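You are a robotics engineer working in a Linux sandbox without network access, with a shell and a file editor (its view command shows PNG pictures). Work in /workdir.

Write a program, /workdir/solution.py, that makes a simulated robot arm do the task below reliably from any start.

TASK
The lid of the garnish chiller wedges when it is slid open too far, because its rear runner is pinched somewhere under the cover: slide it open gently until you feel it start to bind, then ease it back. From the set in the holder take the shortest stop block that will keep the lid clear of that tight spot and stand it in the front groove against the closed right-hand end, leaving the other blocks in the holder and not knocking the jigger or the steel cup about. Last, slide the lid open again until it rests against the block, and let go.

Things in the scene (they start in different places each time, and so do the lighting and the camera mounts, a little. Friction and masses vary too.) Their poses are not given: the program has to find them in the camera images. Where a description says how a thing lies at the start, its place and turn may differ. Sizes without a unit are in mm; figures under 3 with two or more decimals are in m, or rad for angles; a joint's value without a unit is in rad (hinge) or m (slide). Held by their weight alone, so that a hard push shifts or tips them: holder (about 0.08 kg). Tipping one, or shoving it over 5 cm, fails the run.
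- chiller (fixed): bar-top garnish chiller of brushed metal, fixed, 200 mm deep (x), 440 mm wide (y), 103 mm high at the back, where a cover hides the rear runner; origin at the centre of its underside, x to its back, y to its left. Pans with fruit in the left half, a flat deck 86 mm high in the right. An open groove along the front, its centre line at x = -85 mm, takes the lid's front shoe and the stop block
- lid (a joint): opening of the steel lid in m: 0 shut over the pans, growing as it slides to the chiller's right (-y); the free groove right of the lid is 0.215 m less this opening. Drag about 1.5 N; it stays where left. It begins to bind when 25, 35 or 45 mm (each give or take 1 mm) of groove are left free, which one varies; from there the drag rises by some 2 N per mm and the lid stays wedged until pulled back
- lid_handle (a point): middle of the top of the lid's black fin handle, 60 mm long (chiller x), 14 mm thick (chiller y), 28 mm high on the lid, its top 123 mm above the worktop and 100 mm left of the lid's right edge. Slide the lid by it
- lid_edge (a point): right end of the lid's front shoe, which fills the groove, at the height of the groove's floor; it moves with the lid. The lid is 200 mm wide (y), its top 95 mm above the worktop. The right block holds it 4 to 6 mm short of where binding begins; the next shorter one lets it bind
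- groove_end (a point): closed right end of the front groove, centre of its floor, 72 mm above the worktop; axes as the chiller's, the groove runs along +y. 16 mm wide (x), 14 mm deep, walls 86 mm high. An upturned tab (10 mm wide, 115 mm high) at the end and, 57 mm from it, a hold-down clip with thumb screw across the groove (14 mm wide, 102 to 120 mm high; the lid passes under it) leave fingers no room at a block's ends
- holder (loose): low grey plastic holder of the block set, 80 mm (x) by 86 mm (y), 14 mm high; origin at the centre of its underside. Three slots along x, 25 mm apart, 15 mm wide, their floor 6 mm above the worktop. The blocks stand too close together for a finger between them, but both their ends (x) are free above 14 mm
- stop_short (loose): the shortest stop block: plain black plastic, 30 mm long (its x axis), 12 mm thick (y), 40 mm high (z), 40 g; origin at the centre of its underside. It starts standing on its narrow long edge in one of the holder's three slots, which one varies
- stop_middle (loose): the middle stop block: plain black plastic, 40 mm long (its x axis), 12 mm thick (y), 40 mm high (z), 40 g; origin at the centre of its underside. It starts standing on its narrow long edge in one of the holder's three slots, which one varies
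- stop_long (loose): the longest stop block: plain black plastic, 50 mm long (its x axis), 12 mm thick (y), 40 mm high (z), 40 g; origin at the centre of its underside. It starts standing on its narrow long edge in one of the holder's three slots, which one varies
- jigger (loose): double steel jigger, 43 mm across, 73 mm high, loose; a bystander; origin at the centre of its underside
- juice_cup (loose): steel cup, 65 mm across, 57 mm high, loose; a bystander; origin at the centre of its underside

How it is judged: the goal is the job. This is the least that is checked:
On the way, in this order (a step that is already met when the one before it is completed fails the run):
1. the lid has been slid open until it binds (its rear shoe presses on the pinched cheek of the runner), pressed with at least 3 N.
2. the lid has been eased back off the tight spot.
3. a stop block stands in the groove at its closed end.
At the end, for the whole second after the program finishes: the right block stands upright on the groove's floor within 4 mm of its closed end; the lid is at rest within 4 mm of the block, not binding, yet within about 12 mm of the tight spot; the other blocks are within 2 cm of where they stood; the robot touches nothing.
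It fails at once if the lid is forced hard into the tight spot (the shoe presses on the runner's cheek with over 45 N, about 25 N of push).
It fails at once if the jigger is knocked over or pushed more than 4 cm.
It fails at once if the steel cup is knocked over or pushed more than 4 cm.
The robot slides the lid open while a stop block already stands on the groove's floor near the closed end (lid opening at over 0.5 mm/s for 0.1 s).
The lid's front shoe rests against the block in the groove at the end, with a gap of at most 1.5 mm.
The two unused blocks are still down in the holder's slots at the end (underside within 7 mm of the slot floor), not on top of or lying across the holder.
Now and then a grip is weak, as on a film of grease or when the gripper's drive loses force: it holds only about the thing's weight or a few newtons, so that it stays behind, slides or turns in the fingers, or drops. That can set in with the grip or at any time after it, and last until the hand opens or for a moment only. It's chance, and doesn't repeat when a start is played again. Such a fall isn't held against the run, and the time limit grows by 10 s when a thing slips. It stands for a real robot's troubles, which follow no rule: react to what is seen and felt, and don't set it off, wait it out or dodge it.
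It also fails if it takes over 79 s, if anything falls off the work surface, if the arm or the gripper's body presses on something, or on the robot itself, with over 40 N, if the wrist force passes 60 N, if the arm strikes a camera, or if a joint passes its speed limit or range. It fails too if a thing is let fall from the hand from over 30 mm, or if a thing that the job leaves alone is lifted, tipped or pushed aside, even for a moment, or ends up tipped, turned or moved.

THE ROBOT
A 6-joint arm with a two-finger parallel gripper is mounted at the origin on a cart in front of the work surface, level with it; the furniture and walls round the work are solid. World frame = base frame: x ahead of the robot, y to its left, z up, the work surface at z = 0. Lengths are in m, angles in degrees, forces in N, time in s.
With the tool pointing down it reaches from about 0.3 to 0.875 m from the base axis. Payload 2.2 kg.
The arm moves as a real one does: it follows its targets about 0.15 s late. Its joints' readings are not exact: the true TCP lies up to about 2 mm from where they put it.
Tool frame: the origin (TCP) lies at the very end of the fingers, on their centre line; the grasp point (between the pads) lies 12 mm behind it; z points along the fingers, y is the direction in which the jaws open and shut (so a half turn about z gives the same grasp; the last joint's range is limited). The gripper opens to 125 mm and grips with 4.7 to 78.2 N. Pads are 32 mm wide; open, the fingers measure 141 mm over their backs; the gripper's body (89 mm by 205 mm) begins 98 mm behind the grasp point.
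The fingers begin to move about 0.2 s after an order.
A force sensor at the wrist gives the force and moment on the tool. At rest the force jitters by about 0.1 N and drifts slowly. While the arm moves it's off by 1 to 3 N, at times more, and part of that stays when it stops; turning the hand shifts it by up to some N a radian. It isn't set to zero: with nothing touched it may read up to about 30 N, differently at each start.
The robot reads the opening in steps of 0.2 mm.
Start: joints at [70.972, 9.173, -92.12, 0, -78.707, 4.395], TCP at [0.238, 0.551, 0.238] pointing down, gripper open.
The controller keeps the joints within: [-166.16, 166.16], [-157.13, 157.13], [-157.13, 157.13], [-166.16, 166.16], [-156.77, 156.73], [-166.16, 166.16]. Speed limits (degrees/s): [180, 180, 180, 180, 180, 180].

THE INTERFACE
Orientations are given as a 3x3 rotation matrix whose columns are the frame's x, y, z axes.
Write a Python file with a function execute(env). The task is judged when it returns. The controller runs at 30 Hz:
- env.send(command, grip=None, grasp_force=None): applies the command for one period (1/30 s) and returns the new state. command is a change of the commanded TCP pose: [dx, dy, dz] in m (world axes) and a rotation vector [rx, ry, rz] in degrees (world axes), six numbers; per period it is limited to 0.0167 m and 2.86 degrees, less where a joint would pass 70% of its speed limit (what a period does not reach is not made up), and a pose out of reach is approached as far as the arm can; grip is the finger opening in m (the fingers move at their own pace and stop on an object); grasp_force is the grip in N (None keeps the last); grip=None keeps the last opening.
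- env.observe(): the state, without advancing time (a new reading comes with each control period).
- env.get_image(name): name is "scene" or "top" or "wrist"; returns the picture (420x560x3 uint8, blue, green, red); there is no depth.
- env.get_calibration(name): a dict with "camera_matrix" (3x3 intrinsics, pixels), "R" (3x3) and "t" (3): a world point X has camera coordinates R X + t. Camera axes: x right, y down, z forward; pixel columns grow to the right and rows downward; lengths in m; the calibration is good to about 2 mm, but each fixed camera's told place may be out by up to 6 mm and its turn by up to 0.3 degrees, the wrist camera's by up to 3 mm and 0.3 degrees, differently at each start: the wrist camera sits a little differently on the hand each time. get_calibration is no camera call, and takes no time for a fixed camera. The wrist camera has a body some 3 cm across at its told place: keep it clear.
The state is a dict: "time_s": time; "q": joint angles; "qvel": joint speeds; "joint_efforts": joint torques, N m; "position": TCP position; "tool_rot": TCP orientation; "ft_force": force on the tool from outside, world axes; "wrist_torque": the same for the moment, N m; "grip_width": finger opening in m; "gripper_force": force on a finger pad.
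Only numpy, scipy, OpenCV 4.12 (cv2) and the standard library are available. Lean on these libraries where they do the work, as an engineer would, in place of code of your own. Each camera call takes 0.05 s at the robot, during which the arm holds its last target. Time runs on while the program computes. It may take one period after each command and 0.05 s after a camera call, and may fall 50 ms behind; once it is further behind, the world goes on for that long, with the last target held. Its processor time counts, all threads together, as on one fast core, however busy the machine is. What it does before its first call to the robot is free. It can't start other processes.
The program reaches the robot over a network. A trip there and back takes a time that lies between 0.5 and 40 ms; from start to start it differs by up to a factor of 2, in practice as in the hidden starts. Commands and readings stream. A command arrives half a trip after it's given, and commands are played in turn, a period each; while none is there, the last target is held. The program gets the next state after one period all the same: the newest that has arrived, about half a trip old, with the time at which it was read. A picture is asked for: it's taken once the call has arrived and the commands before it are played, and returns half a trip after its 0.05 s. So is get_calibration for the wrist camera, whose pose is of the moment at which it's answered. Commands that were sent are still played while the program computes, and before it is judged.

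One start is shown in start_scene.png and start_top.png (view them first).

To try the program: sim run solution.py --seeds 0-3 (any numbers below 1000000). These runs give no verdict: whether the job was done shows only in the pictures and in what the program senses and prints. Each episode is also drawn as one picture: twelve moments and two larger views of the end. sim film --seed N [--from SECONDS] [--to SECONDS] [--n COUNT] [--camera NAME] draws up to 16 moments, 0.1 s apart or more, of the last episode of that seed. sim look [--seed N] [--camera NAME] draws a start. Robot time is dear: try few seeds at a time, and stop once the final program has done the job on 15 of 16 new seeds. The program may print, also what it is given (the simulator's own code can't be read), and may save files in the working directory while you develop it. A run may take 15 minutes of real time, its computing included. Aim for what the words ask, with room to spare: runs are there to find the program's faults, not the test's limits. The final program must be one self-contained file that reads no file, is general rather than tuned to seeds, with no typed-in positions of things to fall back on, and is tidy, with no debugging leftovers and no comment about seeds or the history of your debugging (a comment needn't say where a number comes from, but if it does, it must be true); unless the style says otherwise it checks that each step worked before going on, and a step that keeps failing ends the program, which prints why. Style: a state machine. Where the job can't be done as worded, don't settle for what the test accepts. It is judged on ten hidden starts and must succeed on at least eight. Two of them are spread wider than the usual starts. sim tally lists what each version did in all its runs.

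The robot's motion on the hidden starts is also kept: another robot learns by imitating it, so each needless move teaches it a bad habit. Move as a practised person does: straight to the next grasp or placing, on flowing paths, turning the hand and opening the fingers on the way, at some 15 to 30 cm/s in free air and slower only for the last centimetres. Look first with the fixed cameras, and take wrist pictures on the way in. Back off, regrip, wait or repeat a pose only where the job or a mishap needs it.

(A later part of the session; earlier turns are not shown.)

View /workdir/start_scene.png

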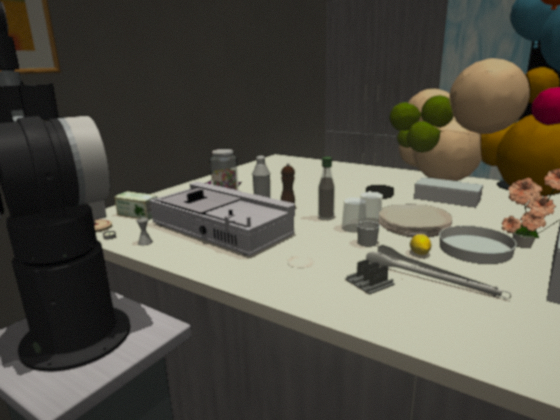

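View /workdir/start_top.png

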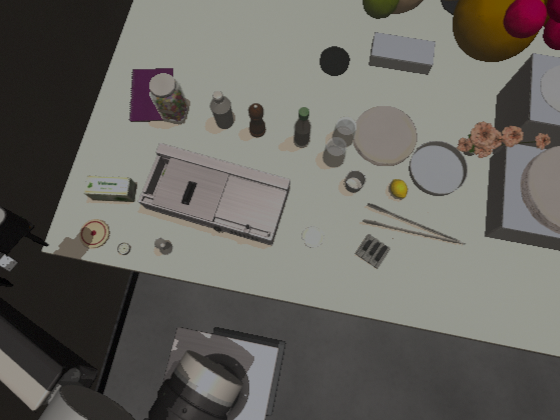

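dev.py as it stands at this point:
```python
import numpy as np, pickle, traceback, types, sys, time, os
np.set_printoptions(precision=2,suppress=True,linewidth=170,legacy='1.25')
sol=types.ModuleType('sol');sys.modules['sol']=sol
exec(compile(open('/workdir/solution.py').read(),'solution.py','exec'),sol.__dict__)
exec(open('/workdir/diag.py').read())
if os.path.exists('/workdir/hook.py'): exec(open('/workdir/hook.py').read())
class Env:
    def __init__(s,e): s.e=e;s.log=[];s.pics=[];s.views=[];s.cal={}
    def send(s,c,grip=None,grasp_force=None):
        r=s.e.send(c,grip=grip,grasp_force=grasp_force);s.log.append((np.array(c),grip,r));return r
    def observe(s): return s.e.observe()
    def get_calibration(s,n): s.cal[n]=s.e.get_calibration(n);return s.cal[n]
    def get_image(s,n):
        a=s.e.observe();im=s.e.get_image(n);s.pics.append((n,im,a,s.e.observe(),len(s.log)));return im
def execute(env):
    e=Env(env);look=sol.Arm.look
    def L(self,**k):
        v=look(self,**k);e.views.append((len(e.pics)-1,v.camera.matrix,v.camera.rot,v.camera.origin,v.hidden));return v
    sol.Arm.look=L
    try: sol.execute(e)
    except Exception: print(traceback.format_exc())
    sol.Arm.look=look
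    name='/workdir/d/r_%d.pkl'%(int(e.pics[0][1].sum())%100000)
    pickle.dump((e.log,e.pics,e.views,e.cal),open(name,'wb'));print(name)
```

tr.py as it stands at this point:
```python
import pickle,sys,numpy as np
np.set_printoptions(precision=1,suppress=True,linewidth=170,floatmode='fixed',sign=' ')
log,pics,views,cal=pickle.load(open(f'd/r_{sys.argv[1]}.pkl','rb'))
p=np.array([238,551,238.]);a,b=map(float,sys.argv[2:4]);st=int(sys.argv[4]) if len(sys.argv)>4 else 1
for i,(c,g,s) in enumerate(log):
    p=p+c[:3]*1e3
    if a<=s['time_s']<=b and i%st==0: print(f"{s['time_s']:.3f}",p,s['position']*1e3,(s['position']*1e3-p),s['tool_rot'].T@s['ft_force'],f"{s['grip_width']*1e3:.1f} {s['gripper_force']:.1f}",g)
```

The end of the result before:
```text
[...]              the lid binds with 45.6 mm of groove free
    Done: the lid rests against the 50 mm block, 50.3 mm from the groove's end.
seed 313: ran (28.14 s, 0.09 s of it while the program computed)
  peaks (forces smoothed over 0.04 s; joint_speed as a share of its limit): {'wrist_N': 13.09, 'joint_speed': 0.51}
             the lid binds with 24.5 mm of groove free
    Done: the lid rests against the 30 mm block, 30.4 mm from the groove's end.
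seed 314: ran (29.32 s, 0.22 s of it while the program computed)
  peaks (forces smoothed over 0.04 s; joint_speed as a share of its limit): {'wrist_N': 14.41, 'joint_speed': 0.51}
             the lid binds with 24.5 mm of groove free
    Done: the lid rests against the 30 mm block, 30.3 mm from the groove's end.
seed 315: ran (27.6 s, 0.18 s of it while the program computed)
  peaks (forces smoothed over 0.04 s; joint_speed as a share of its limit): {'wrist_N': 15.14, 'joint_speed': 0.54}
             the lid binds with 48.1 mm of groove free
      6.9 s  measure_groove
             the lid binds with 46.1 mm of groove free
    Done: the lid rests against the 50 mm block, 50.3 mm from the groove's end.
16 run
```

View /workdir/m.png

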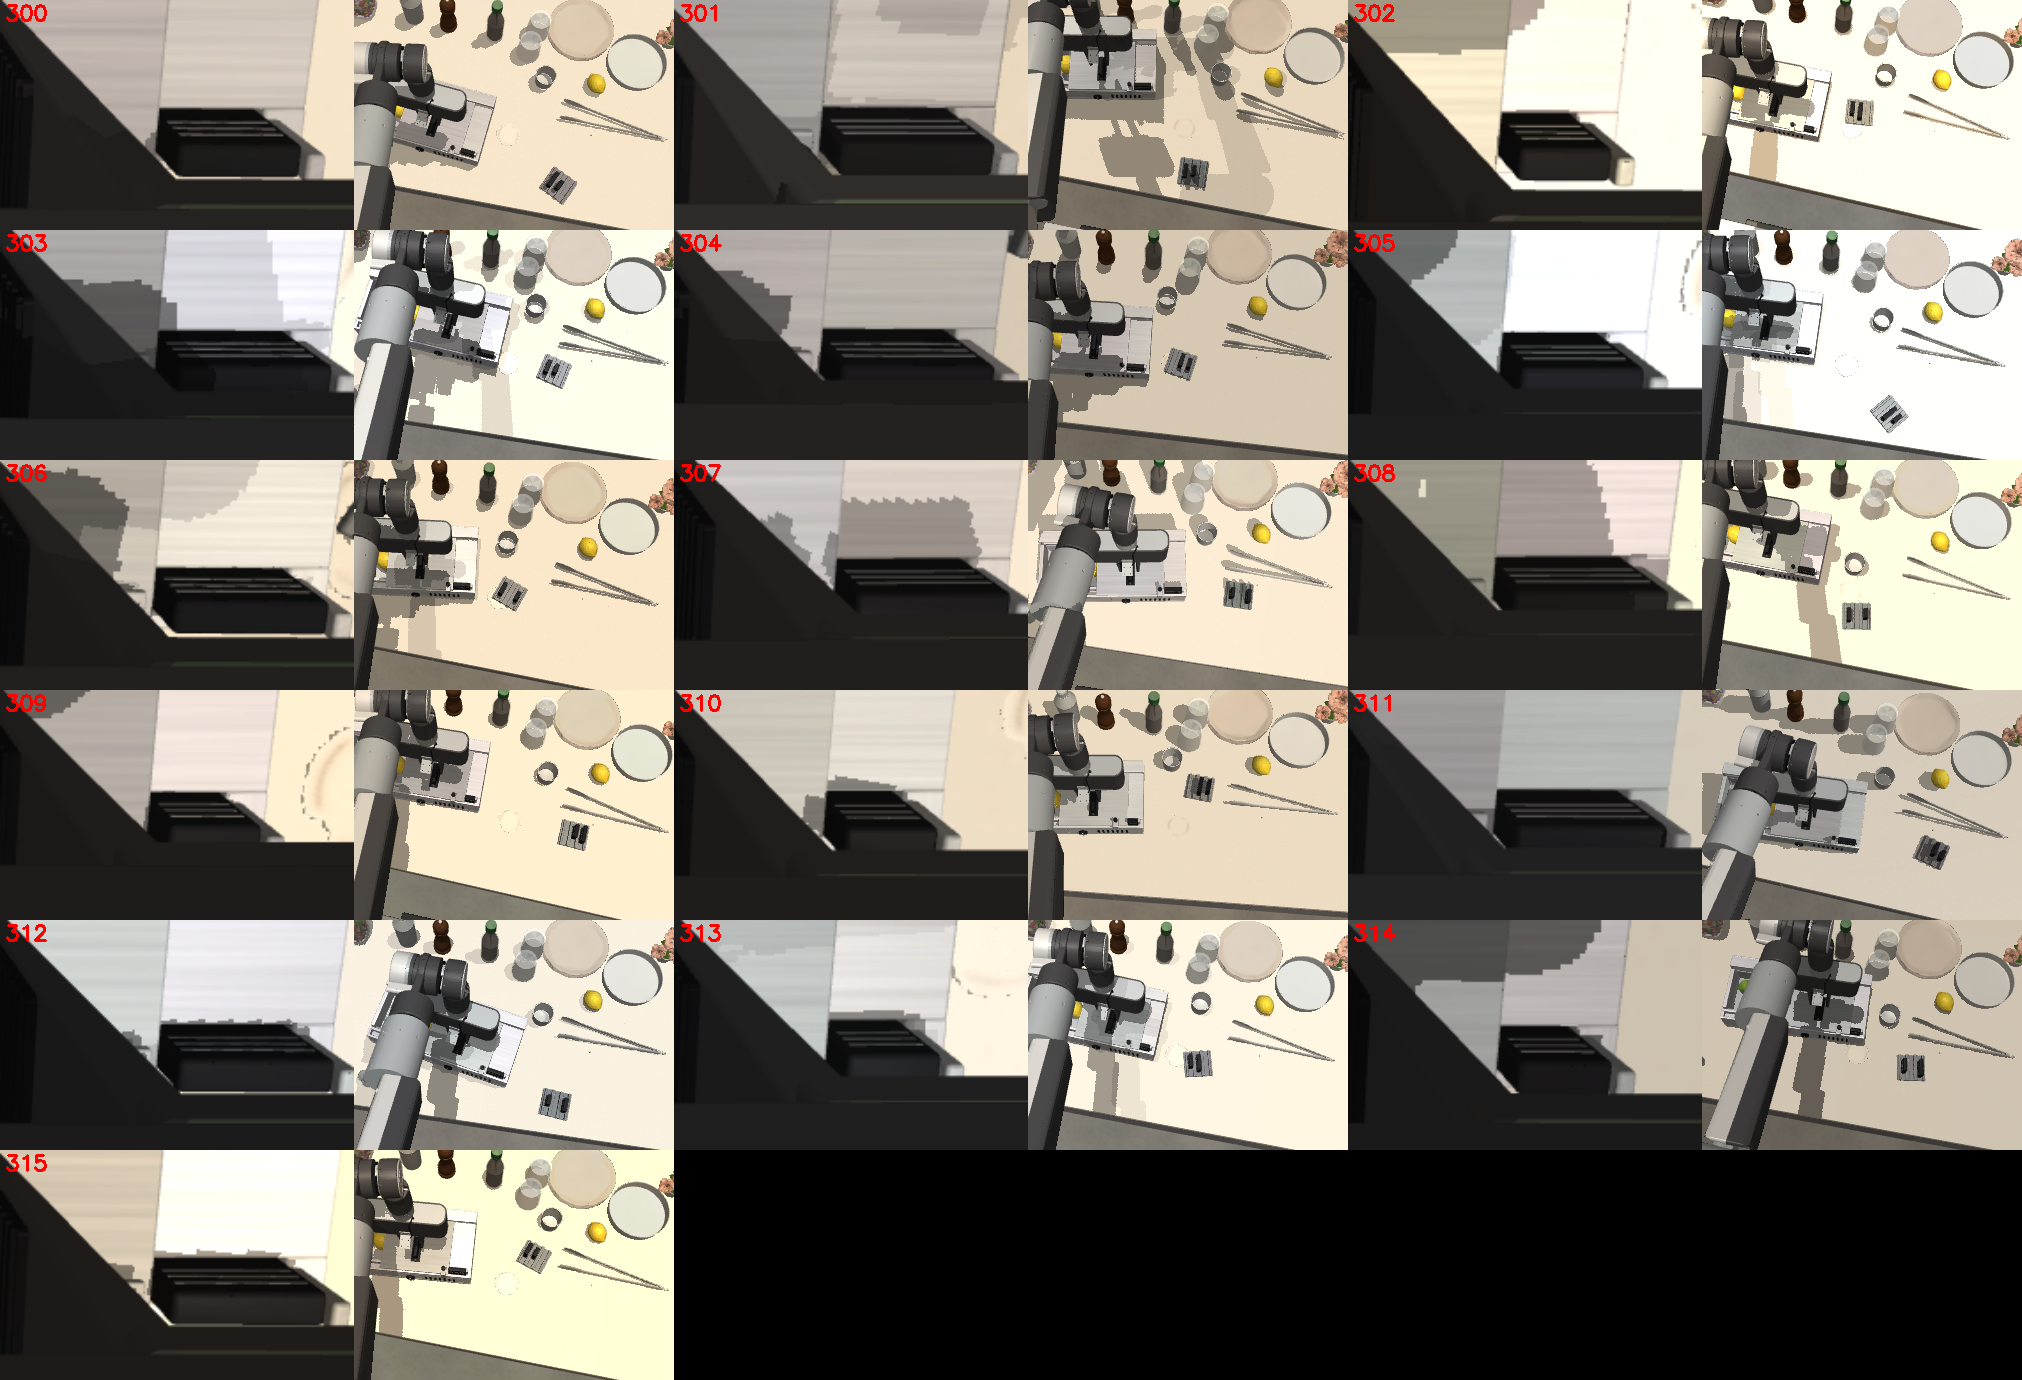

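```bash
cd /workdir; sim film --seed 310 --from 10 --to 12.6 --n 12 --camera wrist; sim film --seed 309 --from 17.8 --to 22.2 --n 12 --camera wrist; grep -A18 'seed 310: ran' d/fin2.txt; sim run dev.py --seeds 310,309 | sed -n '/^seed/p;/pick_block/,/Done/p;/pkl/p'
```

```text
picture: /workdir/pics/part_2_310.png
picture: /workdir/pics/part_3_309.png
seed 310: ran (31.71 s, 0.21 s of it while the program computed)
  peaks (forces smoothed over 0.04 s; joint_speed as a share of its limit): {'wrist_N': 22.23, 'joint_speed': 0.52}
  printed:
      0.0 s  survey
      0.2 s  take_handle
      3.7 s  feel_bind
             the lid binds with 27.0 mm of groove free
      7.5 s  ease_back
      8.6 s  pick_block
             setback: a finger has met the top of a block
     13.7 s  pick_block
     16.6 s  stand_block
     19.5 s  regrip_block
     21.9 s  insert_block
     25.4 s  take_handle
     28.1 s  slide_to_block
    Done: the lid rests against the 30 mm block, 30.6 mm from the groove's end.
seed 311: ran (27.32 s, 0.12 s of it while the program computed)
  peaks (forces smoothed over 0.04 s; joint_speed as a share of its limit): {'wrist_N': 14.6, 'joint_speed': 0.57}
seed 310: ran (31.82 s, 0.18 s of it while the program computed)
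      8.5 s  pick_block
          fit fit_block_set [ 0.51 -0.28  0.51 -0.02  0.32] 0.86
          feel pick_block 16.0 [ 149.55 -163.42   45.65]
             setback: a finger has met the top of a block
     13.7 s  pick_block
          fit fit_block_set [ 0.33  0.27  0.83 -1.29  0.9 ] 0.99
     16.6 s  stand_block
          feel set_on_deck 8.2 [ 59.58  18.53 100.69]
     19.6 s  regrip_block
          fit fit_block [ 1.21 -1.34  0.81] 1.0
          fit see_screw [-0.08  1.31] 1.0
     21.9 s  insert_block
          fit see_screw [0.03 0.1 ] 1.0
          feel insert_block 3.6 [-1.39 19.66 92.87]
          feel insert_block 10.4 [ 0.78 20.   90.63]
          fit fit_block [ 0.67 -0.51  0.89] 0.79
     25.5 s  take_handle
          fit see_handle [-0.92 -0.37 -1.2 ] 1.0
     28.2 s  slide_to_block
          feel slide_open 5.9 [ 55.44 130.54 104.81]
    Done: the lid rests against the 30 mm block, 30.5 mm from the groove's end.
    /workdir/d/r_81916.pkl
seed 309: ran (29.16 s, 0.17 s of it while the program computed)
      8.9 s  pick_block
          fit fit_block_set [ 0.95 -0.13  0.13 -0.3  -0.15] 0.87
     13.8 s  stand_block
          feel set_on_deck 4.5 [ 51.99  19.43 101.55]
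     17.0 s  regrip_block
          fit fit_block [ 1.6  -0.47  0.41] 1.0
          fit see_screw [ 1.06 -0.04] 1.0
     19.4 s  insert_block
          fit see_screw [ 0.3  -0.06] 1.0
          feel insert_block 3.0 [-0.68 18.53 94.6 ]
          feel insert_block 9.1 [ 1.67 18.79 91.86]
          fit fit_block [ 1.66 -0.5  -0.14] 0.91
     22.9 s  take_handle
          fit see_handle [-0.54 -0.4   0.08] 0.99
     25.6 s  slide_to_block
          feel slide_open 5.6 [ 55.44 130.43 105.52]
    Done: the lid rests against the 30 mm block, 30.4 mm from the groove's end.
    /workdir/d/r_3309.pkl
seed 309 drawn, picture: /workdir/pics/film_128_309.png
seed 310 drawn, picture: /workdir/pics/film_128_310.png
```

```bash
cd /workdir && cat solution.py
```

```bash
cd /workdir && python3 tr.py 81916 8 14 3; cat tr.py; cat dev.py; cat diag.py
```

```text
"""Feel where the chiller's lid binds, fit the right stop block, and slide the lid up to it.

A block can leave the holder only gripped by its ends and enter the groove only gripped by its
sides, so it is stood on the chiller's deck in between while the hand turns round it.

Things are found by the outlines of their black parts: the handle, the thumb screw over the
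groove and the blocks. The top camera places them roughly, the wrist camera finely.

Lengths are in mm and angles in degrees; metres appear only at the robot's interface.
The chiller frame used here has the chiller's axes and its origin under the groove's closed end.
"""
import itertools
from collections import Counter
from dataclasses import dataclass, replace

import cv2
import numpy as np
from scipy.optimize import least_squares
from scipy.spatial.transform import Rotation

cv2.setNumThreads(1)

# Robot
PERIOD = 1 / 30
LAG_PERIODS = 4
PICTURE_TIME = 0.05
START_TCP = (238.3, 550.6, 238.3)   # the controller's first target; the arm sags from it until it moves
PAD_HALF_WIDTH = 16
PALM_EDGE = (27.5, 0, -127)     # tool frame; the hand fills the wrist picture below this point
FREE_SPEED = 200                # mean over a stroke, per second; the peak is 1.5 times as high
TURN_SPEED = 54
CREEP_SPEED = 14
GRIP_FORCE = 18
DOWN = np.array([0, 0, -1.0])

# Chiller
GROOVE_FLOOR, DECK, LID_TOP, TAB_TOP, SCREW_TOP, HANDLE_TOP = 72, 86, 95, 115, 120, 123
BODY_X, BODY_Y = (-15, 185), (-15, 425)
CLIP_Y, SCREW_Y = 57, 64
HANDLE_X, HANDLE_TO_EDGE, HANDLE_THICKNESS = 55, 100, 14
FULL_GROOVE = 215
BIND_SLOPE = 2.0                # N per mm
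BLOCK_MARGIN = 5                # the right block is this much longer than the groove left at binding

# Blocks, holder and steel cup
LENGTHS = (30, 40, 50)
THICKNESS, HEIGHT, CHAMFER = 12, 40, 1.5
SLOT_FLOOR, SLOT_PITCH, HOLDER_TOP = 6, 25, 14
HOLDER_X, HOLDER_Y = (-40, 40), (-43, 43)
CUP_RADIUS, CUP_HEIGHT = 32.5, 57

# Handling
HANDLE_GRIP_Z = 105
NARROW_OPENING = 40
END_GRIP_DEPTH, SIDE_GRIP_DEPTH = 25, 20
CARRY_Z, SEARCH_Z = 162, 235
MAX_VISITS = 5


class Abort(Exception):
    """The job cannot be finished."""


class Setback(Exception):
    """A step did not work; the state machine goes on at `state`."""

    def __init__(self, state, why):
        super().__init__(why)
        self.state = state


# ---------------------------------------------------------------- geometry

@dataclass
class Frame:
    """A level frame on the worktop."""
    x: float
    y: float
    yaw: float

    @property
    def xy(self):
        return np.array([self.x, self.y])

    @property
    def pose(self):
        return np.array([self.x, self.y, self.yaw])

    @property
    def axes(self):
        c, s = np.cos(np.radians(self.yaw)), np.sin(np.radians(self.yaw))
        return np.array([[c, s], [-s, c]])

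    def world(self, points):
        points = np.array(points, float)
        points[..., :2] = points[..., :2] @ self.axes + self.xy
        return points

    def local(self, points):
        return (np.asarray(points)[..., :2] - self.xy) @ self.axes.T

    def at(self, x, y, turn=0):
        return Frame(*self.world([x, y]), self.yaw + turn)

    def shifted(self, shift):
        return Frame(*(self.xy + shift), self.yaw)

    def distance(self, points, xs, ys):
        """Signed distance of points from a rectangle of this frame; negative inside."""
        low, high = np.transpose([xs, ys])
        local = self.local(points)
        return np.maximum(low - local, local - high).max(-1)


@dataclass
class Block:
    """A stop block at rest: its size along the frame's axes, and the height of its underside."""
    frame: Frame
    size: tuple
    bottom: float

    @property
    def top(self):
        return self.bottom + self.size[2]

    @property
    def upright(self):
        return self.size[1] == THICKNESS

    def shape(self):
        """The part that can be seen, with its edges broken; in the holder the ribs hide the foot."""
        hidden = 3 if self.bottom == SLOT_FLOOR else 0
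        half = (np.array(self.size) - [0, 0, hidden]) / 2
        faces = [box(*np.outer(half - CHAMFER * (1 - axis), (-1, 1))) for axis in np.eye(3)]
        return [self.frame.world(np.vstack(faces) + [0, 0, self.top - half[2]])]


def box(xs, ys, zs):
    return np.array(list(itertools.product(xs, ys, zs)), float)


def grid(xs, ys, z):
    x, y = np.meshgrid(xs, ys, indexing="ij")
    return np.dstack([x, y, np.full(x.shape, float(z))])


def nearest_turn(yaw, reference):
    """Of the yaws half a turn apart, the one nearest to the reference."""
    return yaw + 180 * round((reference - yaw) / 180)


def handle_shape(frame):
    """The black base plate and the fin with its rounded top, as convex solids."""
    plate = box((-38, 38), (-13, 13), (LID_TOP, LID_TOP + 2))
    fin = np.r_[box((-30, 30), (-7, 7), (LID_TOP, HANDLE_TOP - 4)), box((-27, 27), (-4, 4), (HANDLE_TOP,))]
    return [frame.world(plate), frame.world(fin)]


def screw_shape(xy):
    angles = np.linspace(0, 2 * np.pi, 16, endpoint=False)
    rim = xy + 6 * np.c_[np.cos(angles), np.sin(angles)]
    return [np.array([[*point, z] for z in (SCREW_TOP - 8, SCREW_TOP) for point in rim])]


def finger_shapes(width):
    """Pad and finger of each side, in the tool frame."""
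    inner, across = width / 2, (-PAD_HALF_WIDTH, PAD_HALF_WIDTH)
    pad = box((-14.9, 14.9), (inner, inner + 2.9), (-3.1, -45))
    finger = np.r_[box(across, (inner + 2.9, inner + 6.9), (-3,)), box(across, (inner + 4, inner + 19), (-100,))]
    return [part * [1, side, 1] for side in (1, -1) for part in (pad, finger)]


def block_set(holder, order, offsets=(0, 0, 0)):
    """The blocks of lengths `order` in the holder's slots, each offset along its slot."""
    return [Block(holder.at(offset, slot * SLOT_PITCH), (length, THICKNESS, HEIGHT), SLOT_FLOOR)
            for slot, length, offset in zip((-1, 0, 1), order, offsets)]


def shapes_of(blocks):
    return [solid for block in blocks for solid in block.shape()]


def chiller_from(handle, screw):
    """The chiller frame and the free length of groove, from the places of handle and screw."""
    span = handle - screw
    along = np.sqrt(span @ span - HANDLE_X ** 2)
    yaw = np.degrees(np.arctan2(span[1], span[0]) - np.arctan2(along, HANDLE_X))
    return Frame(*screw, yaw).at(0, -SCREW_Y), along + SCREW_Y - HANDLE_TO_EDGE


# ---------------------------------------------------------------- vision

@dataclass
class Camera:
    matrix: np.ndarray
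    rot: np.ndarray
    origin: np.ndarray

    @classmethod
    def from_calibration(cls, calibration):
        rot = np.array(calibration["R"])
        return cls(np.array(calibration["camera_matrix"]), rot, -rot.T @ np.array(calibration["t"]) * 1000)

    def carried_by(self, position, rot):
        return Camera(self.matrix, self.rot @ rot.T, position + rot @ self.origin)

    def project(self, points):
        rays = (points - self.origin) @ (self.matrix @ self.rot).T
        return rays[..., :2] / rays[..., 2:]

    def locate(self, pixel, z):
        """Where the line of sight through a pixel meets the level z."""
        ray = np.linalg.solve(self.matrix @ self.rot, [*pixel, 1])
        return self.origin[:2] + ray[:2] * (z - self.origin[2]) / ray[2]

    def paint(self, mask, solids):
        for solid in solids:
            cv2.fillConvexPoly(mask, cv2.convexHull(np.round(self.project(solid) * 16).astype(np.int32)), 1, shift=4)
        return mask


class View:
    """A picture with its camera and a mask of what is hidden.

    `tick` is called between pieces of work, so that the arm can go on moving.
    """

    def __init__(self, image, camera, hidden=None, tick=lambda: None):
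        gray = cv2.cvtColor(image, cv2.COLOR_BGR2GRAY).astype(np.float32)
        self.gray = cv2.GaussianBlur(gray, (0, 0), 0.6)
        self.camera = camera
        self.hidden = np.zeros(gray.shape, np.uint8) if hidden is None else hidden
        self.shade = np.where(self.hidden, np.nan, np.log(self.gray + 10)).astype(np.float32)
        self.tick = tick

    def read(self, pixels):
        pixels = pixels.astype(np.float32)
        return cv2.remap(self.gray, pixels[..., 0], pixels[..., 1], cv2.INTER_LINEAR,
                         borderMode=cv2.BORDER_REPLICATE)

    def plan(self, points):
        return self.read(self.camera.project(points))

    def evidence(self, solids, shifts):
        """For each level shift of the dark solids, how much of their outline lies on edges.

        Contrast counts only up to a limit, so that a short strong edge, such as a shadow's,
        cannot outweigh a whole outline.
        """
        weights, normals = self.outline(solids)
        if len(weights) == 0:
            return np.zeros(len(shifts))
        corners = np.vstack(solids)
        centre = corners.mean(0)
        moves = self.camera.project(centre + np.pad(shifts, ((0, 0), (0, 1)))) - self.camera.project(centre)
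        points = (weights @ self.camera.project(corners) + moves[:, None]).astype(np.float32)
        outside, inside = (cv2.remap(self.shade, points + (side * normals).astype(np.float32), None, cv2.INTER_LINEAR,
                                     borderMode=cv2.BORDER_REPLICATE) for side in (1.5, -1.5))
        return np.nansum(np.clip(outside - inside, -0.1, 0.4), axis=1)

    def search(self, shapes, guess, turns):
        """The frame near `guess` where the outlines of the groups of solids shapes(frame) fit best."""
        shifts = grid(*[np.arange(-19.5, 20, 1.5)] * 2, 0).reshape(-1, 3)[:, :2]
        scores = []
        for turn in turns:
            scores.append(sum(self.evidence(solids, shifts) for solids in shapes(guess.at(0, 0, turn))))
        self.tick()
        turn, shift = np.unravel_index(np.argmax(scores), np.shape(scores))
        return guess.at(0, 0, turns[turn]).shifted(shifts[shift])

    def outline(self, solids):
        """Samples of the solids' visible outline: weights on their corners, and outward normals."""
        corners = self.camera.project(np.vstack(solids))
        weights, normals, first = [], [], 0
        for solid in solids:
            own = corners[first:first + len(solid)].astype(np.float32)
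            hull = first + cv2.convexHull(own, returnPoints=False)[:, 0]
            first += len(solid)
            for a, b in zip(hull, np.roll(hull, -1)):
                side = corners[b] - corners[a]
                length = max(np.hypot(*side), 1e-6)
                count = int(min(length / 2.5 + 0.7, 40))
                weight = np.zeros((count, len(corners)))
                weight[:, b] = (np.arange(count) + 0.5) / max(count, 1)
                weight[:, a] = 1 - weight[:, b]
                weights.append(weight)
                normals.append(np.tile([side[1] / length, -side[0] / length], (count, 1)))
        weights, normals = np.vstack(weights), np.vstack(normals)
        covered = np.pad(self.camera.paint(self.hidden.copy(), solids), 1, constant_values=1)
        outside = np.round(weights @ corners + 3 * normals).astype(int) + 1
        column, row = np.clip(outside, 0, np.array(covered.shape[::-1]) - 1).T
        free = covered[row, column] == 0
        return weights[free], normals[free]

    def edges(self, points, normals, reach):
        """Offsets along the normals to the strongest step out of black, and which steps are clear."""
        offsets = np.arange(-reach - 3, reach + 3.1, 0.5)
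        profiles = self.read(points[:, None] + offsets[:, None] * normals[:, None])
        steps = np.log((profiles[:, 10:-2] + 10) / (profiles[:, 2:-10] + 10))
        best = steps.argmax(1)
        window = np.take_along_axis(profiles, best[:, None] + np.arange(13), 1)
        dark, light = window[:, :3].mean(1, keepdims=True), window[:, -3:].mean(1, keepdims=True)
        inside = np.clip((light - window) / np.maximum(light - dark, 1), 0, 1).sum(1)
        return offsets[best] + (inside - 0.5) / 2, steps.max(1) > 0.15

    def fit(self, shape, guess, reaches):
        """Fit the outline of the black solids shape(params), searching `reaches` pixels in turn.

        Returns the parameters and the share of the visible outline that lies on edges.
        """
        params, share = np.array(guess, float), 0.0
        count = len(params)
        for reach in reaches:
            solids = shape(params)
            weights, normals = self.outline(solids)
            if len(weights) < 3 * count:
                return params, 0.0
            points = weights @ self.camera.project(np.vstack(solids))
            offsets, clear = self.edges(points, normals, reach)
            moves = [weights @ self.camera.project(np.vstack(shape(params + step))) - points for step in np.eye(count)]
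            # A weak pull towards the guess holds whatever the picture leaves open.
            slopes = np.r_[np.column_stack([(move * normals).sum(1) for move in moves])[clear], 0.1 * np.eye(count)]
            wanted = np.r_[offsets[clear], np.zeros(count)]
            result = least_squares(lambda step: slopes @ step - wanted, np.zeros(count), lambda step: slopes.copy(),
                                   loss="soft_l1", f_scale=reach / 10, xtol=1e-3, ftol=1e-3, max_nfev=15)
            params = params + result.x
            share = np.sum(np.abs(result.fun[:-count]) < 1.5) / len(weights)
        self.tick()
        return params, share

    def dark_patches(self):
        """Outlines of the patches darker than their surroundings, at several levels of darkness."""
        for level in (18, 26, 36, 48, 62, 80):
            dark = ((self.gray < level) & (self.hidden == 0)).astype(np.uint8)
            for operation in (cv2.MORPH_OPEN, cv2.MORPH_CLOSE):
                dark = cv2.morphologyEx(dark, operation, np.ones((3, 3), np.uint8))
            for contour in cv2.findContours(dark, cv2.RETR_EXTERNAL, cv2.CHAIN_APPROX_SIMPLE)[0]:
                if 250 < cv2.contourArea(contour) < 9000:
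                    yield contour.astype(np.float32)


def search_worktop(view, z, shade, yaws):
    """The best match within the arm's reach of a pattern shade(|x|, |y|) at level z, or None."""
    cell, half = 3, 54
    xs, ys = np.arange(250, 900, cell), np.arange(-700, 600, cell)
    plan = view.plan(grid(xs, ys, z))
    patch = grid(*[np.arange(-half, half + 1, cell)] * 2, 0)
    matches = []
    for yaw in yaws:
        x, y = np.abs(Frame(0, 0, yaw).local(patch)).transpose(2, 0, 1)
        pattern = cv2.GaussianBlur(shade(x, y).astype(np.float32), (0, 0), 0.8)
        _, score, _, (j, i) = cv2.minMaxLoc(cv2.matchTemplate(plan, pattern, cv2.TM_CCOEFF_NORMED))
        matches.append((score, xs[i] + half, ys[j] + half, yaw))
    score, *pose = max(matches)
    return Frame(*pose) if score > 0.75 else None


def find_chiller(view):
    """The chiller frame and the free length of groove in the top picture."""
    handle = search_worktop(view, 100, lambda x, y: (x > 39) | (y > 13), range(-50, 51, 5))
    if handle is None:
        raise Setback("survey", "the lid's handle is not in the top picture")
< truncated lines 363-833 >
...es: measure from handle to screw more finely."""
        arm = self.arm
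        arm.run(arm.move(z=CARRY_Z + 25, seconds=0.7), 0.4)
        arm.run(arm.move(self.handle.at(-45, -15), seconds=0.45), then=3)
        view = arm.look()
        handle = self.see_handle(view)
        screw = handle and self.see_screw(view, self.screw + handle.xy - self.handle.xy)
        if screw is None:
            raise Setback("measure_groove", "the handle and the thumb screw are not both in view")
        self.chiller, free = chiller_from(handle.xy, screw)
        self.free, self.bind_at = free, self.bind_at + free - self.free
        print(f"         the lid binds with {self.bind_at:.1f} mm of groove free")
        return "pick_block"

    def aim_in_holder(self):
        """Choose the right block. Returns the hand's frame for its ends, clear of its neighbours."""
        slot = [block.size[0] for block in self.block_set].index(self.length)
        self.block = self.block_set[slot]
        hand = self.block.frame.at(0, 4 * (slot - 1), 90)
        return replace(hand, yaw=nearest_turn(hand.yaw, self.chiller.yaw - 10))

    def pick_block(self):
        arm = self.arm
        arm.run(arm.move(z=CARRY_Z, seconds=0.6), 0.45)
        across = arm.move(self.aim_in_holder())
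        arm.opening = self.length + 22
        arm.run(across, 0.7)
        arm.move(z=self.block.top + 25, seconds=0.3 * across.seconds + 0.75)
        arm.run(across, then=3)
        holder, blocks, share = fit_block_set(arm.look(), self.holder)
        if share < 0.55:
            raise Setback("pick_block", "the blocks are not clear in the wrist picture")
        self.cups = [cup + holder.xy - self.holder.xy for cup in self.cups]
        self.holder, self.block_set = holder, blocks
        arm.run(arm.move(self.aim_in_holder(), seconds=0.4), 0.6)
        arm.move(z=self.block.top - END_GRIP_DEPTH, seconds=0.9)
        if arm.feel(DOWN, 0, 5):
            raise Setback("pick_block", "a finger has met the top of a block")
        self.grip_and_lift(self.length, 32, on_miss="pick_block")
        return "stand_block"

    def grip_and_lift(self, width, height, on_miss="find_block"):
        """Grip the block and begin to lift it gently; if the grip feels weak, set it back and regrip."""
        arm = self.arm
        for _ in range(MAX_VISITS):
            arm.close_on(width, on_miss, "empty_hand")
            low, self.grip_height = arm.goal[2], arm.position[2] - self.block.bottom
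            self.grasp = self.block.frame.local(arm.position), arm.goal[3] - self.block.frame.yaw
            rise = arm.move(z=low + height, speed=42, seconds=0.4)
            while rise.share < 0.65 and not arm.grip_is_weak:
                arm.step()
            if not arm.grip_is_weak:
                return
            print("         the grip is weak: setting the block back")
            arm.halt()
            arm.move(z=low)
            arm.feel(DOWN, 0, 4)
            arm.let_go(width + 12)
        raise Abort("the grip stays weak")

    def hand_for(self, frame, near_yaw):
        """The hand's frame that brings the held block to `frame`, or to that turned by half a turn."""
        offset, turn = self.grasp
        return replace(frame, yaw=nearest_turn(frame.yaw, near_yaw - turn)).at(*offset, turn)

    def carry(self, hand):
        """Lift the held block over everything on the chiller; returns the stroke to `hand`, mostly played."""
        arm = self.arm
        rise = arm.move(z=HANDLE_TOP + 15 + self.grip_height, seconds=0.6)
        arm.run(rise, 0.45 if self.block.bottom == SLOT_FLOOR else 0.7)     # a fallen block may lie by a wall
        across = arm.move(hand, seconds=0.8)
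        arm.run(across, 0.75)
        return across

    def set_on_deck(self, height):
        """Lower the block, which hangs `height` below the finger tips, until it meets the deck."""
        arm, rest = self.arm, DECK + height
        arm.move(z=rest + 4, seconds=0.9)
        if arm.feel(DOWN, 9, 3.5) and arm.goal[2] > rest + 6:
            # Either the block has slid down in the fingers or the reading was false: make sure.
            arm.run(arm.move(seconds=0.15))
            arm.feel(DOWN, arm.goal[2] - rest + 5, 3.5)
        arm.let_go(arm.width + 20)

    def stand_block(self):
        spot = self.chiller.at(HANDLE_X, CLIP_Y / 2 if self.length == max(LENGTHS) else self.length / 2 + 4, 90)
        self.carry(self.hand_for(spot, self.chiller.yaw))
        self.set_on_deck(self.grip_height)
        self.block = replace(self.block, frame=spot, bottom=DECK)
        return "regrip_block"

    def side_grasp(self):
        """The hand's frame for the block's sides, far enough along it to clear the groove's tab."""
        frame = self.block.frame
        frame = replace(frame, yaw=nearest_turn(frame.yaw, self.chiller.yaw + 30))
        return frame.at(max(0, PAD_HALF_WIDTH + 3 - self.length / 2), 0)

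    def regrip_block(self):
        """Turn the open hand round the standing block, and take it by its sides."""
        arm = self.arm
        turn = arm.move(self.side_grasp(), self.block.top - SIDE_GRIP_DEPTH)
        arm.run(turn, 0.7)
        arm.opening = NARROW_OPENING
        arm.run(turn)
        view = arm.look()
        self.block, share = fit_block(view, self.block, (7, 3, 2))
        if share < 0.6:
            raise Setback("find_block", "the block is not standing where it was put")
        self.place_groove(view)
        arm.move(self.side_grasp(), seconds=0.2)
        self.grip_and_lift(THICKNESS, 8)
        return "insert_block"

    def insert_block(self):
        arm = self.arm
        gap = min(3.0, (CLIP_Y - self.length) / 2)

        def hand():
            return self.hand_for(self.chiller.at(0, gap + self.length / 2, 90), self.chiller.yaw + 90)

        # A block in line with the gap between tab and clip goes straight through it.
        ends = self.chiller.local(self.block.shape()[0])[:, 1]
        in_line = abs(arm.frame.yaw - hand().yaw) < 8 and 0 < ends.min() and ends.max() < CLIP_Y
        across = arm.move(hand(), seconds=0.75) if in_line and self.block.bottom >= GROOVE_FLOOR else self.carry(hand())
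        arm.run(across, then=2)
        self.place_groove(arm.look())

        # Hang the block in the groove, slide it to the closed end, and only then set it down.
        arm.move(hand(), seconds=0.2)
        arm.move(z=GROOVE_FLOOR + self.grip_height + 3, speed=50, seconds=0.7)
        if arm.feel(DOWN, 0, 3.5):
            arm.run(arm.move(z=arm.goal[2] + 4), then=LAG_PERIODS)
        arm.feel(self.rightwards, gap + 5, 2)
        arm.move(arm.frame.shifted(1.2 * self.chiller.axes[1]), seconds=0.2)
        arm.feel(DOWN, arm.goal[2] - GROOVE_FLOOR - self.grip_height + 5, 5.5)
        arm.let_go(NARROW_OPENING)

        rise = arm.move(z=CARRY_Z - 10, seconds=0.7)
        arm.run(rise, 0.13)
        seated = Block(self.chiller.at(0, self.length / 2, 90), self.block.size, GROOVE_FLOOR)
        self.block, share = fit_block(arm.look(), seated, (6, 3, 2))
        if share < 0.5 or not self.is_seated(self.block):
            raise Setback("find_block", "the block is not standing at the groove's end")
        arm.run(rise, 0.55)
        return "take_handle"

    def is_seated(self, block):
        x, y = self.chiller.local(block.frame.xy)
        return block.upright and block.bottom == GROOVE_FLOOR and abs(x) < 4 and -4 < y - self.length / 2 < 2.5

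    # -- a block that has slipped or fallen

    def can_rest(self, block):
        """Whether there is a surface at this block's place and level."""
        xy = block.frame.xy
        x, y = self.chiller.local(xy)
        chiller, holder = self.chiller.distance(xy, BODY_X, BODY_Y), self.holder.distance(xy, HOLDER_X, HOLDER_Y)
        flat = block.size[2] == THICKNESS
        return {0: chiller > 0 and holder > -5,
                SLOT_FLOOR: holder < 0 and not flat,
                HOLDER_TOP: holder < 5,
                SLOT_FLOOR + HEIGHT: holder < 0 and flat,
                GROOVE_FLOOR: abs(x) < 4 and 0 < y < self.free and not flat,
                DECK: chiller < 3 and y < self.free + 3 and (abs(x) > 4 or flat),
                LID_TOP: chiller < 3 and y > self.free - 15}[block.bottom]

    def room_at(self, hand, z, opening):
        """How far the open fingers and the gripper's body stay from what is known to stand about."""
        if any(abs(nearest_turn(hand.yaw, tried.yaw) - tried.yaw) < 20 and np.linalg.norm(hand.xy - tried.xy) < 5
               for tried in self.blocked):
            return -50
        sides = np.outer((-1, 1), (opening / 2, opening / 2 + 10)).ravel()
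        fingers = grid(np.linspace(-PAD_HALF_WIDTH, PAD_HALF_WIDTH, 7), sides, z)
        body = grid(np.linspace(-45, 45, 9), np.linspace(-102, 102, 19), z + 110)
        points = hand.world(np.r_[fingers.reshape(-1, 3), body.reshape(-1, 3)])
        things = [(self.chiller, BODY_X, BODY_Y, DECK),
                  (self.chiller, BODY_X, (self.free, self.free + 2 * HANDLE_TO_EDGE), LID_TOP),
                  (self.chiller, (-5, 5), (-6, 0), TAB_TOP),
                  (self.chiller, (-19, 8), (CLIP_Y, CLIP_Y + 14), SCREW_TOP),
                  (self.handle, (-30, 30), (-7, 7), HANDLE_TOP),
                  (self.holder, HOLDER_X, HOLDER_Y, HOLDER_TOP)]
        things += [(block.frame, (-block.size[0] / 2, block.size[0] / 2), (-6, 6), block.top) for block in self.others]
        gaps = [frame.distance(points[points[:, 2] < top], xs, ys) for frame, xs, ys, top in things]
        gaps += [np.linalg.norm(points[points[:, 2] < CUP_HEIGHT, :2] - cup, axis=1) - CUP_RADIUS for cup in self.cups]
        return np.concatenate(gaps).min(initial=12)

    def empty_hand(self):
        """The grip has changed. If the block is still between the fingers, put it on the deck."""
        arm = self.arm
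        self.lost_at = arm.position[:2]
        arm.halt()
        arm.close()
        if arm.width > THICKNESS - 2:
            arm.run(arm.move(z=CARRY_Z + 10, seconds=0.6), 0.7)
            arm.run(arm.move(replace(self.deck_spot, yaw=arm.frame.yaw)), then=LAG_PERIODS)
            arm.move(z=DECK + 3, speed=25)
            arm.feel(DOWN, 0, 3.5)
            self.lost_at = self.deck_spot.xy
        arm.let_go(arm.width + 12)
        return "find_block"

    def find_block(self):
        """Look for the block from above, and choose what to do with it."""
        arm = self.arm
        places = [self.block.frame.xy if self.lost_at is None else self.lost_at,
                  self.chiller.world([30, -70]), self.chiller.world([-80, 30]), self.holder.xy]
        self.lost_at = None
        arm.run(arm.move(z=SEARCH_Z, seconds=0.9), 0.6)
        arm.opening = 120
        knob = self.chiller.world(box((-30, -15), (150, 184), (15, 55)))
        known = handle_shape(self.handle) + screw_shape(self.screw) + shapes_of(self.others) + [knob]
        sightings = []
        for place in places:
            arm.run(arm.move(Frame(*place, arm.frame.yaw).at(-15, 0), tilt=0, seconds=0.5), then=LAG_PERIODS)
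            sightings.append(find_loose_block(arm.look(ignore=known), self.length, self.can_rest))
            if sightings[-1][1] > 0.82:
                break
        block, score = max(sightings, key=lambda sighting: sighting[1])
        if score < 0.6:
            raise Abort("the block is nowhere to be seen")
        self.block = block
        if self.is_seated(block):
            return "take_handle"
        if block.upright and block.bottom == SLOT_FLOOR:
            return "pick_block"
        if block.upright and self.room_at(self.side_grasp(), block.top - SIDE_GRIP_DEPTH, NARROW_OPENING) > 1:
            return "reach_block"
        return "fetch_block"

    def reach(self, hand, z, opening, tilt=0):
        """Bring the open hand down to a grasp from above; a grasp that is blocked is remembered."""
        arm = self.arm
        arm.opening = opening
        across = arm.move(hand, tilt=tilt, seconds=0.6)
        arm.run(across, 0.7)
        arm.run(arm.move(z=max(z + 35, HANDLE_TOP + 12), seconds=0.3 * across.seconds + 0.3), 0.7)
        arm.move(z=z, speed=60, seconds=0.8)
        if arm.feel(DOWN, 0, 3) and arm.position[2] > z + 4:
            self.blocked.append(hand)
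            raise Setback("find_block", "a finger has met something on the way down")

    def reach_block(self):
        self.reach(self.side_grasp(), self.block.top - SIDE_GRIP_DEPTH, NARROW_OPENING)
        return "regrip_block"

    def fetch_block(self):
        """Take the block to the deck by whichever grasp has most room."""
        block = self.block
        z = max(block.bottom + 2.5, block.top - SIDE_GRIP_DEPTH)
        grasps = []
        for (turn, width), offset in itertools.product(((90, block.size[0]), (0, block.size[1])), (0, -8, 8)):
            hand = block.frame.at(0, 0, turn).at(offset, 0)
            hand.yaw = nearest_turn(hand.yaw, self.chiller.yaw - 30)
            grasps.append((self.room_at(hand, z, width + 12) - abs(offset) / 4, hand, width))
        room, hand, width = max(grasps, key=lambda grasp: grasp[0])
        if room < -25:
            raise Abort("there is no room for the fingers where the block lies")
        self.reach(hand, z, width + 12)
        self.grip_and_lift(width, 15)
        if block.upright:
            return "insert_block" if width == THICKNESS else "stand_block"
        self.carry(self.hand_for(self.deck_spot, self.chiller.yaw - 45))
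        self.set_on_deck(self.grip_height)
        self.block = replace(block, frame=self.deck_spot, bottom=DECK)
        return "right_block"

    def right_block(self):
        """Stand a fallen block up: grip it with the hand leaning one way, set it down leaning the other."""
        arm = self.arm
        width, _, height = self.block.size
        arm.run(arm.move(z=self.block.top + 30, seconds=0.6), then=LAG_PERIODS)
        self.block, share = fit_block(arm.look(), self.block, (12, 5, 2))
        if share < 0.6:
            raise Setback("find_block", "the block is not lying where it was put")

        # The pads' lowest corner goes to the half of the block that will be uppermost.
        corner = PAD_HALF_WIDTH * np.sqrt(0.5)
        ahead, above = corner - 10, max(1.5, height - 22) + corner
        hand = self.block.frame.at(0, -ahead, -90)
        self.reach(hand, DECK + above, width + 16, tilt=-45)
        self.grip_and_lift(width, 15)
        arm.run(arm.move(z=DECK + 50, seconds=0.6), 0.6)
        stand = self.deck_spot
        arm.run(arm.move(stand.at(0, height / 2 - above, -90), tilt=45), 0.9)
        self.set_on_deck(HEIGHT / 2 - ahead)
        arm.run(arm.move(z=CARRY_Z, seconds=0.7), 0.7)
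        self.block = Block(stand.at(0, 0, 90 if width == THICKNESS else 0), (self.length, THICKNESS, HEIGHT), DECK)
        return "reach_block"


def execute(env):
    try:
        Job(env).run()
    except Abort as reason:
        print(f"Stopped: {reason}")
```

```text
8.033 [ 532.8   71.4  104.7] [ 534.8   63.1  105.6] [ 2.0 -8.3  0.9] [10.2 15.3 -3.3] 14.0 18.0 0.0
8.133 [ 532.6   74.8  104.7] [ 534.4   68.4  105.6] [ 1.8 -6.4  0.9] [ 9.6 15.0 -5.4] 14.0 18.0 0.0
8.233 [ 532.5   76.1  104.7] [ 534.1   72.6  105.6] [ 1.6 -3.5  0.9] [ 9.7 14.6 -5.6] 14.0 18.0 0.0
8.333 [ 532.5   76.1  104.7] [ 533.9   74.9  105.6] [ 1.4 -1.2  0.9] [ 9.3 14.9 -5.4] 14.0 18.0 0.04
8.433 [ 532.5   76.1  104.7] [ 533.9   75.6  105.6] [ 1.4 -0.5  0.9] [ 9.4 15.3 -5.4] 14.0 18.0 0.04
8.533 [ 532.5   76.1  105.2] [ 529.1   76.4  102.8] [-3.4  0.3 -2.4] [  3.9  13.6   3.9] 29.0 0.0 0.04
8.633 [ 532.5   76.1  111.9] [ 531.0   76.5  104.3] [-1.5  0.4 -7.6] [  6.7  14.1   1.1] 38.6 0.0 0.04
8.733 [ 532.5   76.1  123.9] [ 528.8   75.9  106.6] [ -3.7  -0.2 -17.2] [  4.7  14.3   3.2] 39.8 0.0 0.04
8.833 [ 532.6   75.8  137.9] [ 530.8   76.1  117.6] [ -1.9   0.3 -20.3] [  5.6  12.6   3.4] 40.0 0.0 0.052
8.933 [ 534.0   71.7  150.9] [ 532.7   76.3  132.2] [ -1.4   4.6 -18.8] [  6.1  13.9   0.9] 40.0 0.0 0.052
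9.033 [ 537.0   63.1  159.7] [ 534.4   74.2  146.2] [ -2.6  11.1 -13.6] [  6.1  12.6   1.0] 42.0 0.0 0.052
9.133 [ 541.3   50.6  161.7] [ 537.2   67.3  156.7] [-4.0 16.7 -5.0] [  7.6  13.1   0.7] 50.6 0.0 0.052
9.233 [ 546.7   34.7  161.7] [ 540.9   56.2  161.8] [-5.8 21.5  0.1] [  7.9  12.8   1.1] 51.8 0.0 0.052
9.333 [ 553.1   16.1  161.7] [ 545.6   42.0  163.4] [-7.5 25.9  1.7] [  7.5  12.4   0.0] 52.0 0.0 0.052
9.433 [560.2  -4.8 161.7] [ 551.1   24.6  163.3] [-9.1 29.5  1.6] [  8.5  13.2   2.7] 52.0 0.0 0.052
9.533 [568.0 -27.4 161.7] [ 557.8    4.8  163.3] [-10.1  32.2   1.6] [ 11.2  11.7   2.6] 52.0 0.0 0.052
9.633 [576.1 -51.1 161.7] [565.3 -16.8 163.3] [-10.8  34.3   1.6] [ 12.5  11.7   2.7] 52.0 0.0 0.052
9.733 [584.4 -75.3 161.7] [573.1 -39.9 163.2] [-11.2  35.4   1.5] [ 11.5   9.8   1.9] 52.0 0.0 0.052
9.833 [592.7 -99.6 161.7] [581.3 -63.8 163.0] [-11.4  35.7   1.3] [ 13.3   6.8   1.4] 52.0 0.0 0.052
9.933 [ 600.8 -123.2  161.7] [589.5 -88.1 162.9] [-11.2  35.2   1.2] [ 13.8   6.6   1.6] 52.0 0.0 0.052
10.033 [ 608.5 -145.8  161.7] [ 597.6 -112.0  162.7] [-10.9  33.8   1.0] [ 14.8   4.4   3.7] 52.0 0.0 0.052
10.133 [ 615.7 -166.7  161.7] [ 605.4 -135.1  162.5] [-10.3  31.6   0.8] [ 16.7   2.3   2.0] 52.0 0.0 0.052
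10.233 [ 622.1 -185.3  160.2] [ 612.7 -156.8  162.3] [-9.3 28.5  2.0] [16.0 -0.1  1.6] 52.0 0.0 0.052
10.333 [ 627.5 -201.2  156.2] [ 619.6 -176.8  161.4] [-7.9 24.4  5.2] [ 15.4   0.4   2.2] 52.0 0.0 0.052
10.433 [ 631.8 -213.7  150.0] [ 625.4 -194.1  158.3] [-6.3 19.6  8.4] [14.1 -3.3  1.6] 52.0 0.0 0.052
10.533 [ 634.7 -222.3  142.0] [ 629.0 -207.9  152.9] [-5.7 14.4 10.9] [14.8 -1.9  2.1] 52.0 0.0 0.052
10.633 [ 636.1 -226.4  132.9] [ 632.4 -218.4  145.6] [-3.7  8.0 12.7] [14.8 -2.6  1.0] 52.0 0.0 0.052
10.733 [ 636.2 -226.7  123.0] [ 634.5 -224.8  136.9] [-1.7  2.0 13.9] [15.1 -4.1  0.9] 52.0 0.0 0.052
10.975 [ 636.2 -226.7  112.8] [ 636.3 -226.6  121.1] [ 0.0  0.1  8.3] [13.9 -3.1  3.2] 52.0 0.0 0.052
11.075 [ 636.2 -226.7  102.7] [ 638.7 -227.3  118.4] [ 2.5 -0.6 15.7] [14.1 -4.5  0.5] 52.0 0.0 0.052
11.175 [ 636.3 -226.8   93.3] [ 637.7 -227.1  108.7] [ 1.4 -0.3 15.4] [13.9 -4.1  1.2] 52.0 0.0 0.052
11.275 [ 636.4 -226.8   84.9] [ 636.5 -226.7   97.7] [  0.1   0.1  12.8] [13.0 -3.1  2.2] 52.0 0.0 0.052
11.375 [ 636.5 -226.9   78.1] [ 636.5 -226.9   88.8] [  0.0   0.0  10.7] [13.7 -4.1  2.5] 52.0 0.0 0.052
11.475 [ 636.6 -227.0   73.2] [ 636.6 -227.1   81.5] [-0.0 -0.1  8.2] [15.3 -3.1  1.7] 52.0 0.0 0.052
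11.575 [ 636.8 -227.2   70.9] [ 636.6 -227.2   75.6] [-0.2 -0.1  4.7] [14.4 -1.5  3.2] 52.0 0.0 0.052
11.675 [ 637.0 -227.3   70.7] [ 636.6 -227.3   72.0] [-0.4 -0.0  1.3] [15.3 -2.0  2.2] 52.0 0.0 0.052
11.775 [ 637.3 -227.5   70.7] [ 637.0 -227.5   70.9] [-0.3 -0.0  0.2] [14.2 -1.2  1.5] 52.0 0.0 0.052
11.875 [ 637.5 -227.7   70.7] [ 637.0 -227.6   70.4] [-0.5  0.1 -0.3] [ 15.6   1.3   2.1] 52.0 0.0 0.052
11.975 [ 637.8 -227.9   70.7] [ 636.8 -227.7   69.9] [-1.0  0.2 -0.8] [ 14.9   3.5   2.0] 52.0 0.0 0.052
12.075 [ 638.1 -228.1   70.7] [ 636.6 -227.7   69.5] [-1.5  0.4 -1.2] [ 15.1   2.9   1.6] 52.0 0.0 0.052
12.175 [ 638.4 -228.3   70.7] [ 636.6 -227.9   69.2] [-1.7  0.5 -1.5] [ 14.1   4.8   1.4] 52.0 0.0 0.052
12.275 [ 638.7 -228.6   70.7] [ 637.2 -228.2   69.3] [-1.5  0.4 -1.4] [ 14.4   6.5   0.7] 52.0 0.0 0.052
12.375 [ 639.0 -228.8   70.7] [ 637.6 -228.4   69.3] [-1.4  0.4 -1.4] [ 14.0   8.1   2.8] 52.0 0.0 0.052
12.475 [ 639.4 -229.1   70.7] [ 638.0 -228.7   69.3] [-1.3  0.4 -1.4] [ 11.8  10.8   1.9] 52.0 0.0 0.052
12.575 [ 639.7 -229.3   70.7] [ 638.5 -229.0   69.3] [-1.2  0.3 -1.4] [ 10.7   9.5   3.1] 52.0 0.0 0.052
12.675 [ 640.1 -229.6   70.7] [ 639.0 -229.3   69.2] [-1.1  0.3 -1.5] [  9.7  11.8   1.7] 52.0 0.0 0.052
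12.775 [ 640.4 -229.8   70.7] [ 639.4 -229.6   69.2] [-1.0  0.3 -1.5] [  8.7  12.7   2.6] 52.0 0.0 0.052
12.875 [ 640.7 -230.1   70.7] [ 639.9 -229.9   69.2] [-0.9  0.2 -1.5] [  6.7  12.6   2.6] 52.0 0.0 0.052
12.975 [ 641.1 -230.3   70.7] [ 640.2 -230.1   69.2] [-0.9  0.2 -1.5] [  4.4  13.3   2.3] 52.0 0.0 0.052
13.075 [ 641.4 -230.6   69.9] [ 640.5 -230.3   69.2] [-0.9  0.3 -0.7] [  3.6  14.8   1.3] 52.0 0.0 0.052
13.175 [ 641.7 -230.8   66.2] [ 640.9 -230.6   68.9] [-0.9  0.2  2.7] [  0.8  14.6   2.0] 52.0 0.0 0.052
13.275 [ 642.0 -231.1   60.1] [ 640.7 -230.7   66.6] [-1.3  0.4  6.5] [-0.2 15.4  0.2] 52.0 0.0 0.052
13.375 [ 642.3 -231.3   52.6] [ 641.9 -231.2   62.4] [-0.4  0.1  9.8] [-2.6 13.0  1.2] 52.0 0.0 0.052
13.475 [ 642.6 -231.5   44.3] [ 643.2 -231.7   56.4] [ 0.6 -0.2 12.1] [-3.0 12.8  1.5] 52.0 0.0 0.052
13.575 [ 642.8 -231.7   36.2] [ 643.1 -231.8   48.3] [ 0.3 -0.1 12.1] [-5.1 11.9  2.5] 52.0 0.0 0.052
13.675 [ 643.0 -231.8   29.0] [ 649.3 -234.2   45.6] [ 6.3 -2.4 16.6] [ -3.6  12.2 -18.1] 52.0 10.5 0.052
13.775 [ 643.0 -231.8   54.0] [ 654.3 -235.1   43.2] [ 11.3  -3.3 -10.7] [ -0.9  18.8 -16.1] 52.0 10.7 0.052
13.875 [ 643.0 -231.8   75.5] [ 644.0 -232.7   47.0] [  1.0  -0.9 -28.5] [-5.8  9.8  3.1] 52.0 0.0 0.052
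13.975 [ 643.0 -231.8  103.5] [ 638.7 -230.9   60.2] [ -4.4   1.0 -43.3] [-6.8 10.0  4.8] 52.0 0.0 0.052
import pickle,sys,numpy as np
np.set_printoptions(precision=1,suppress=True,linewidth=170,floatmode='fixed',sign=' ')
log,pics,views,cal=pickle.load(open(f'd/r_{sys.argv[1]}.pkl','rb'))
p=np.array([238,551,238.]);a,b=map(float,sys.argv[2:4]);st=int(sys.argv[4]) if len(sys.argv)>4 else 1
for i,(c,g,s) in enumerate(log):
    p=p+c[:3]*1e3
    if a<=s['time_s']<=b and i%st==0: print(f"{s['time_s']:.3f}",p,s['position']*1e3,(s['position']*1e3-p),s['tool_rot'].T@s['ft_force'],f"{s['grip_width']*1e3:.1f} {s['gripper_force']:.1f}",g)
import numpy as np, pickle, traceback, types, sys, time, os
np.set_printoptions(precision=2,suppress=True,linewidth=170,legacy='1.25')
sol=types.ModuleType('sol');sys.modules['sol']=sol
exec(compile(open('/workdir/solution.py').read(),'solution.py','exec'),sol.__dict__)
exec(open('/workdir/diag.py').read())
if os.path.exists('/workdir/hook.py'): exec(open('/workdir/hook.py').read())
class Env:
    def __init__(s,e): s.e=e;s.log=[];s.pics=[];s.views=[];s.cal={}
    def send(s,c,grip=None,grasp_force=None):
        r=s.e.send(c,grip=grip,grasp_force=grasp_force);s.log.append((np.array(c),grip,r));return r
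    def observe(s): return s.e.observe()
    def get_calibration(s,n): s.cal[n]=s.e.get_calibration(n);return s.cal[n]
    def get_image(s,n):
        a=s.e.observe();im=s.e.get_image(n);s.pics.append((n,im,a,s.e.observe(),len(s.log)));return im
def execute(env):
    e=Env(env);look=sol.Arm.look
    def L(self,**k):
        v=look(self,**k);e.views.append((len(e.pics)-1,v.camera.matrix,v.camera.rot,v.camera.origin,v.hidden));return v
    sol.Arm.look=L
    try: sol.execute(e)
    except Exception: print(traceback.format_exc())
    sol.Arm.look=look
    name='/workdir/d/r_%d.pkl'%(int(e.pics[0][1].sum())%100000)
    pickle.dump((e.log,e.pics,e.views,e.cal),open(name,'wb'));print(name)
_fit=sol.View.fit
def fit(self,shape,guess,reaches):
    p,s=_fit(self,shape,guess,reaches)
    who=sys._getframe(1).f_code.co_name
    if sys._getframe(2).f_code.co_name!='find_loose_block' and who not in('find_chiller',): print('      fit',who,p-np.array(guess),round(s,2))
    return p,s
sol.View.fit=fit
_feel=sol.Arm.feel
def feel(self,d,l,f):
    r=_feel(self,d,l,f);j=JOB[0]
    if r or l: print('      feel',sys._getframe(1).f_code.co_name,round(r,1),np.r_[j.chiller.local(self.position),self.position[2]])
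    return r
sol.Arm.feel=feel
_flb=sol.find_loose_block
def flb(*a):
    t=time.process_time();r=_flb(*a);print('      loose',r,round(time.process_time()-t,2));return r
sol.find_loose_block=flb
JOB=[None]
_run=sol.Job.run
def run(self):
    JOB[0]=self
    try: _run(self)
    finally:
        q=np.array([s['q'] for s in self.arm.states]);print('      bind',self.bind_at,'free',self.free,'q',q.min(0).round(),q.max(0).round(),'err',self.arm.position-self.arm.goal[:3])
sol.Job.run=run
```

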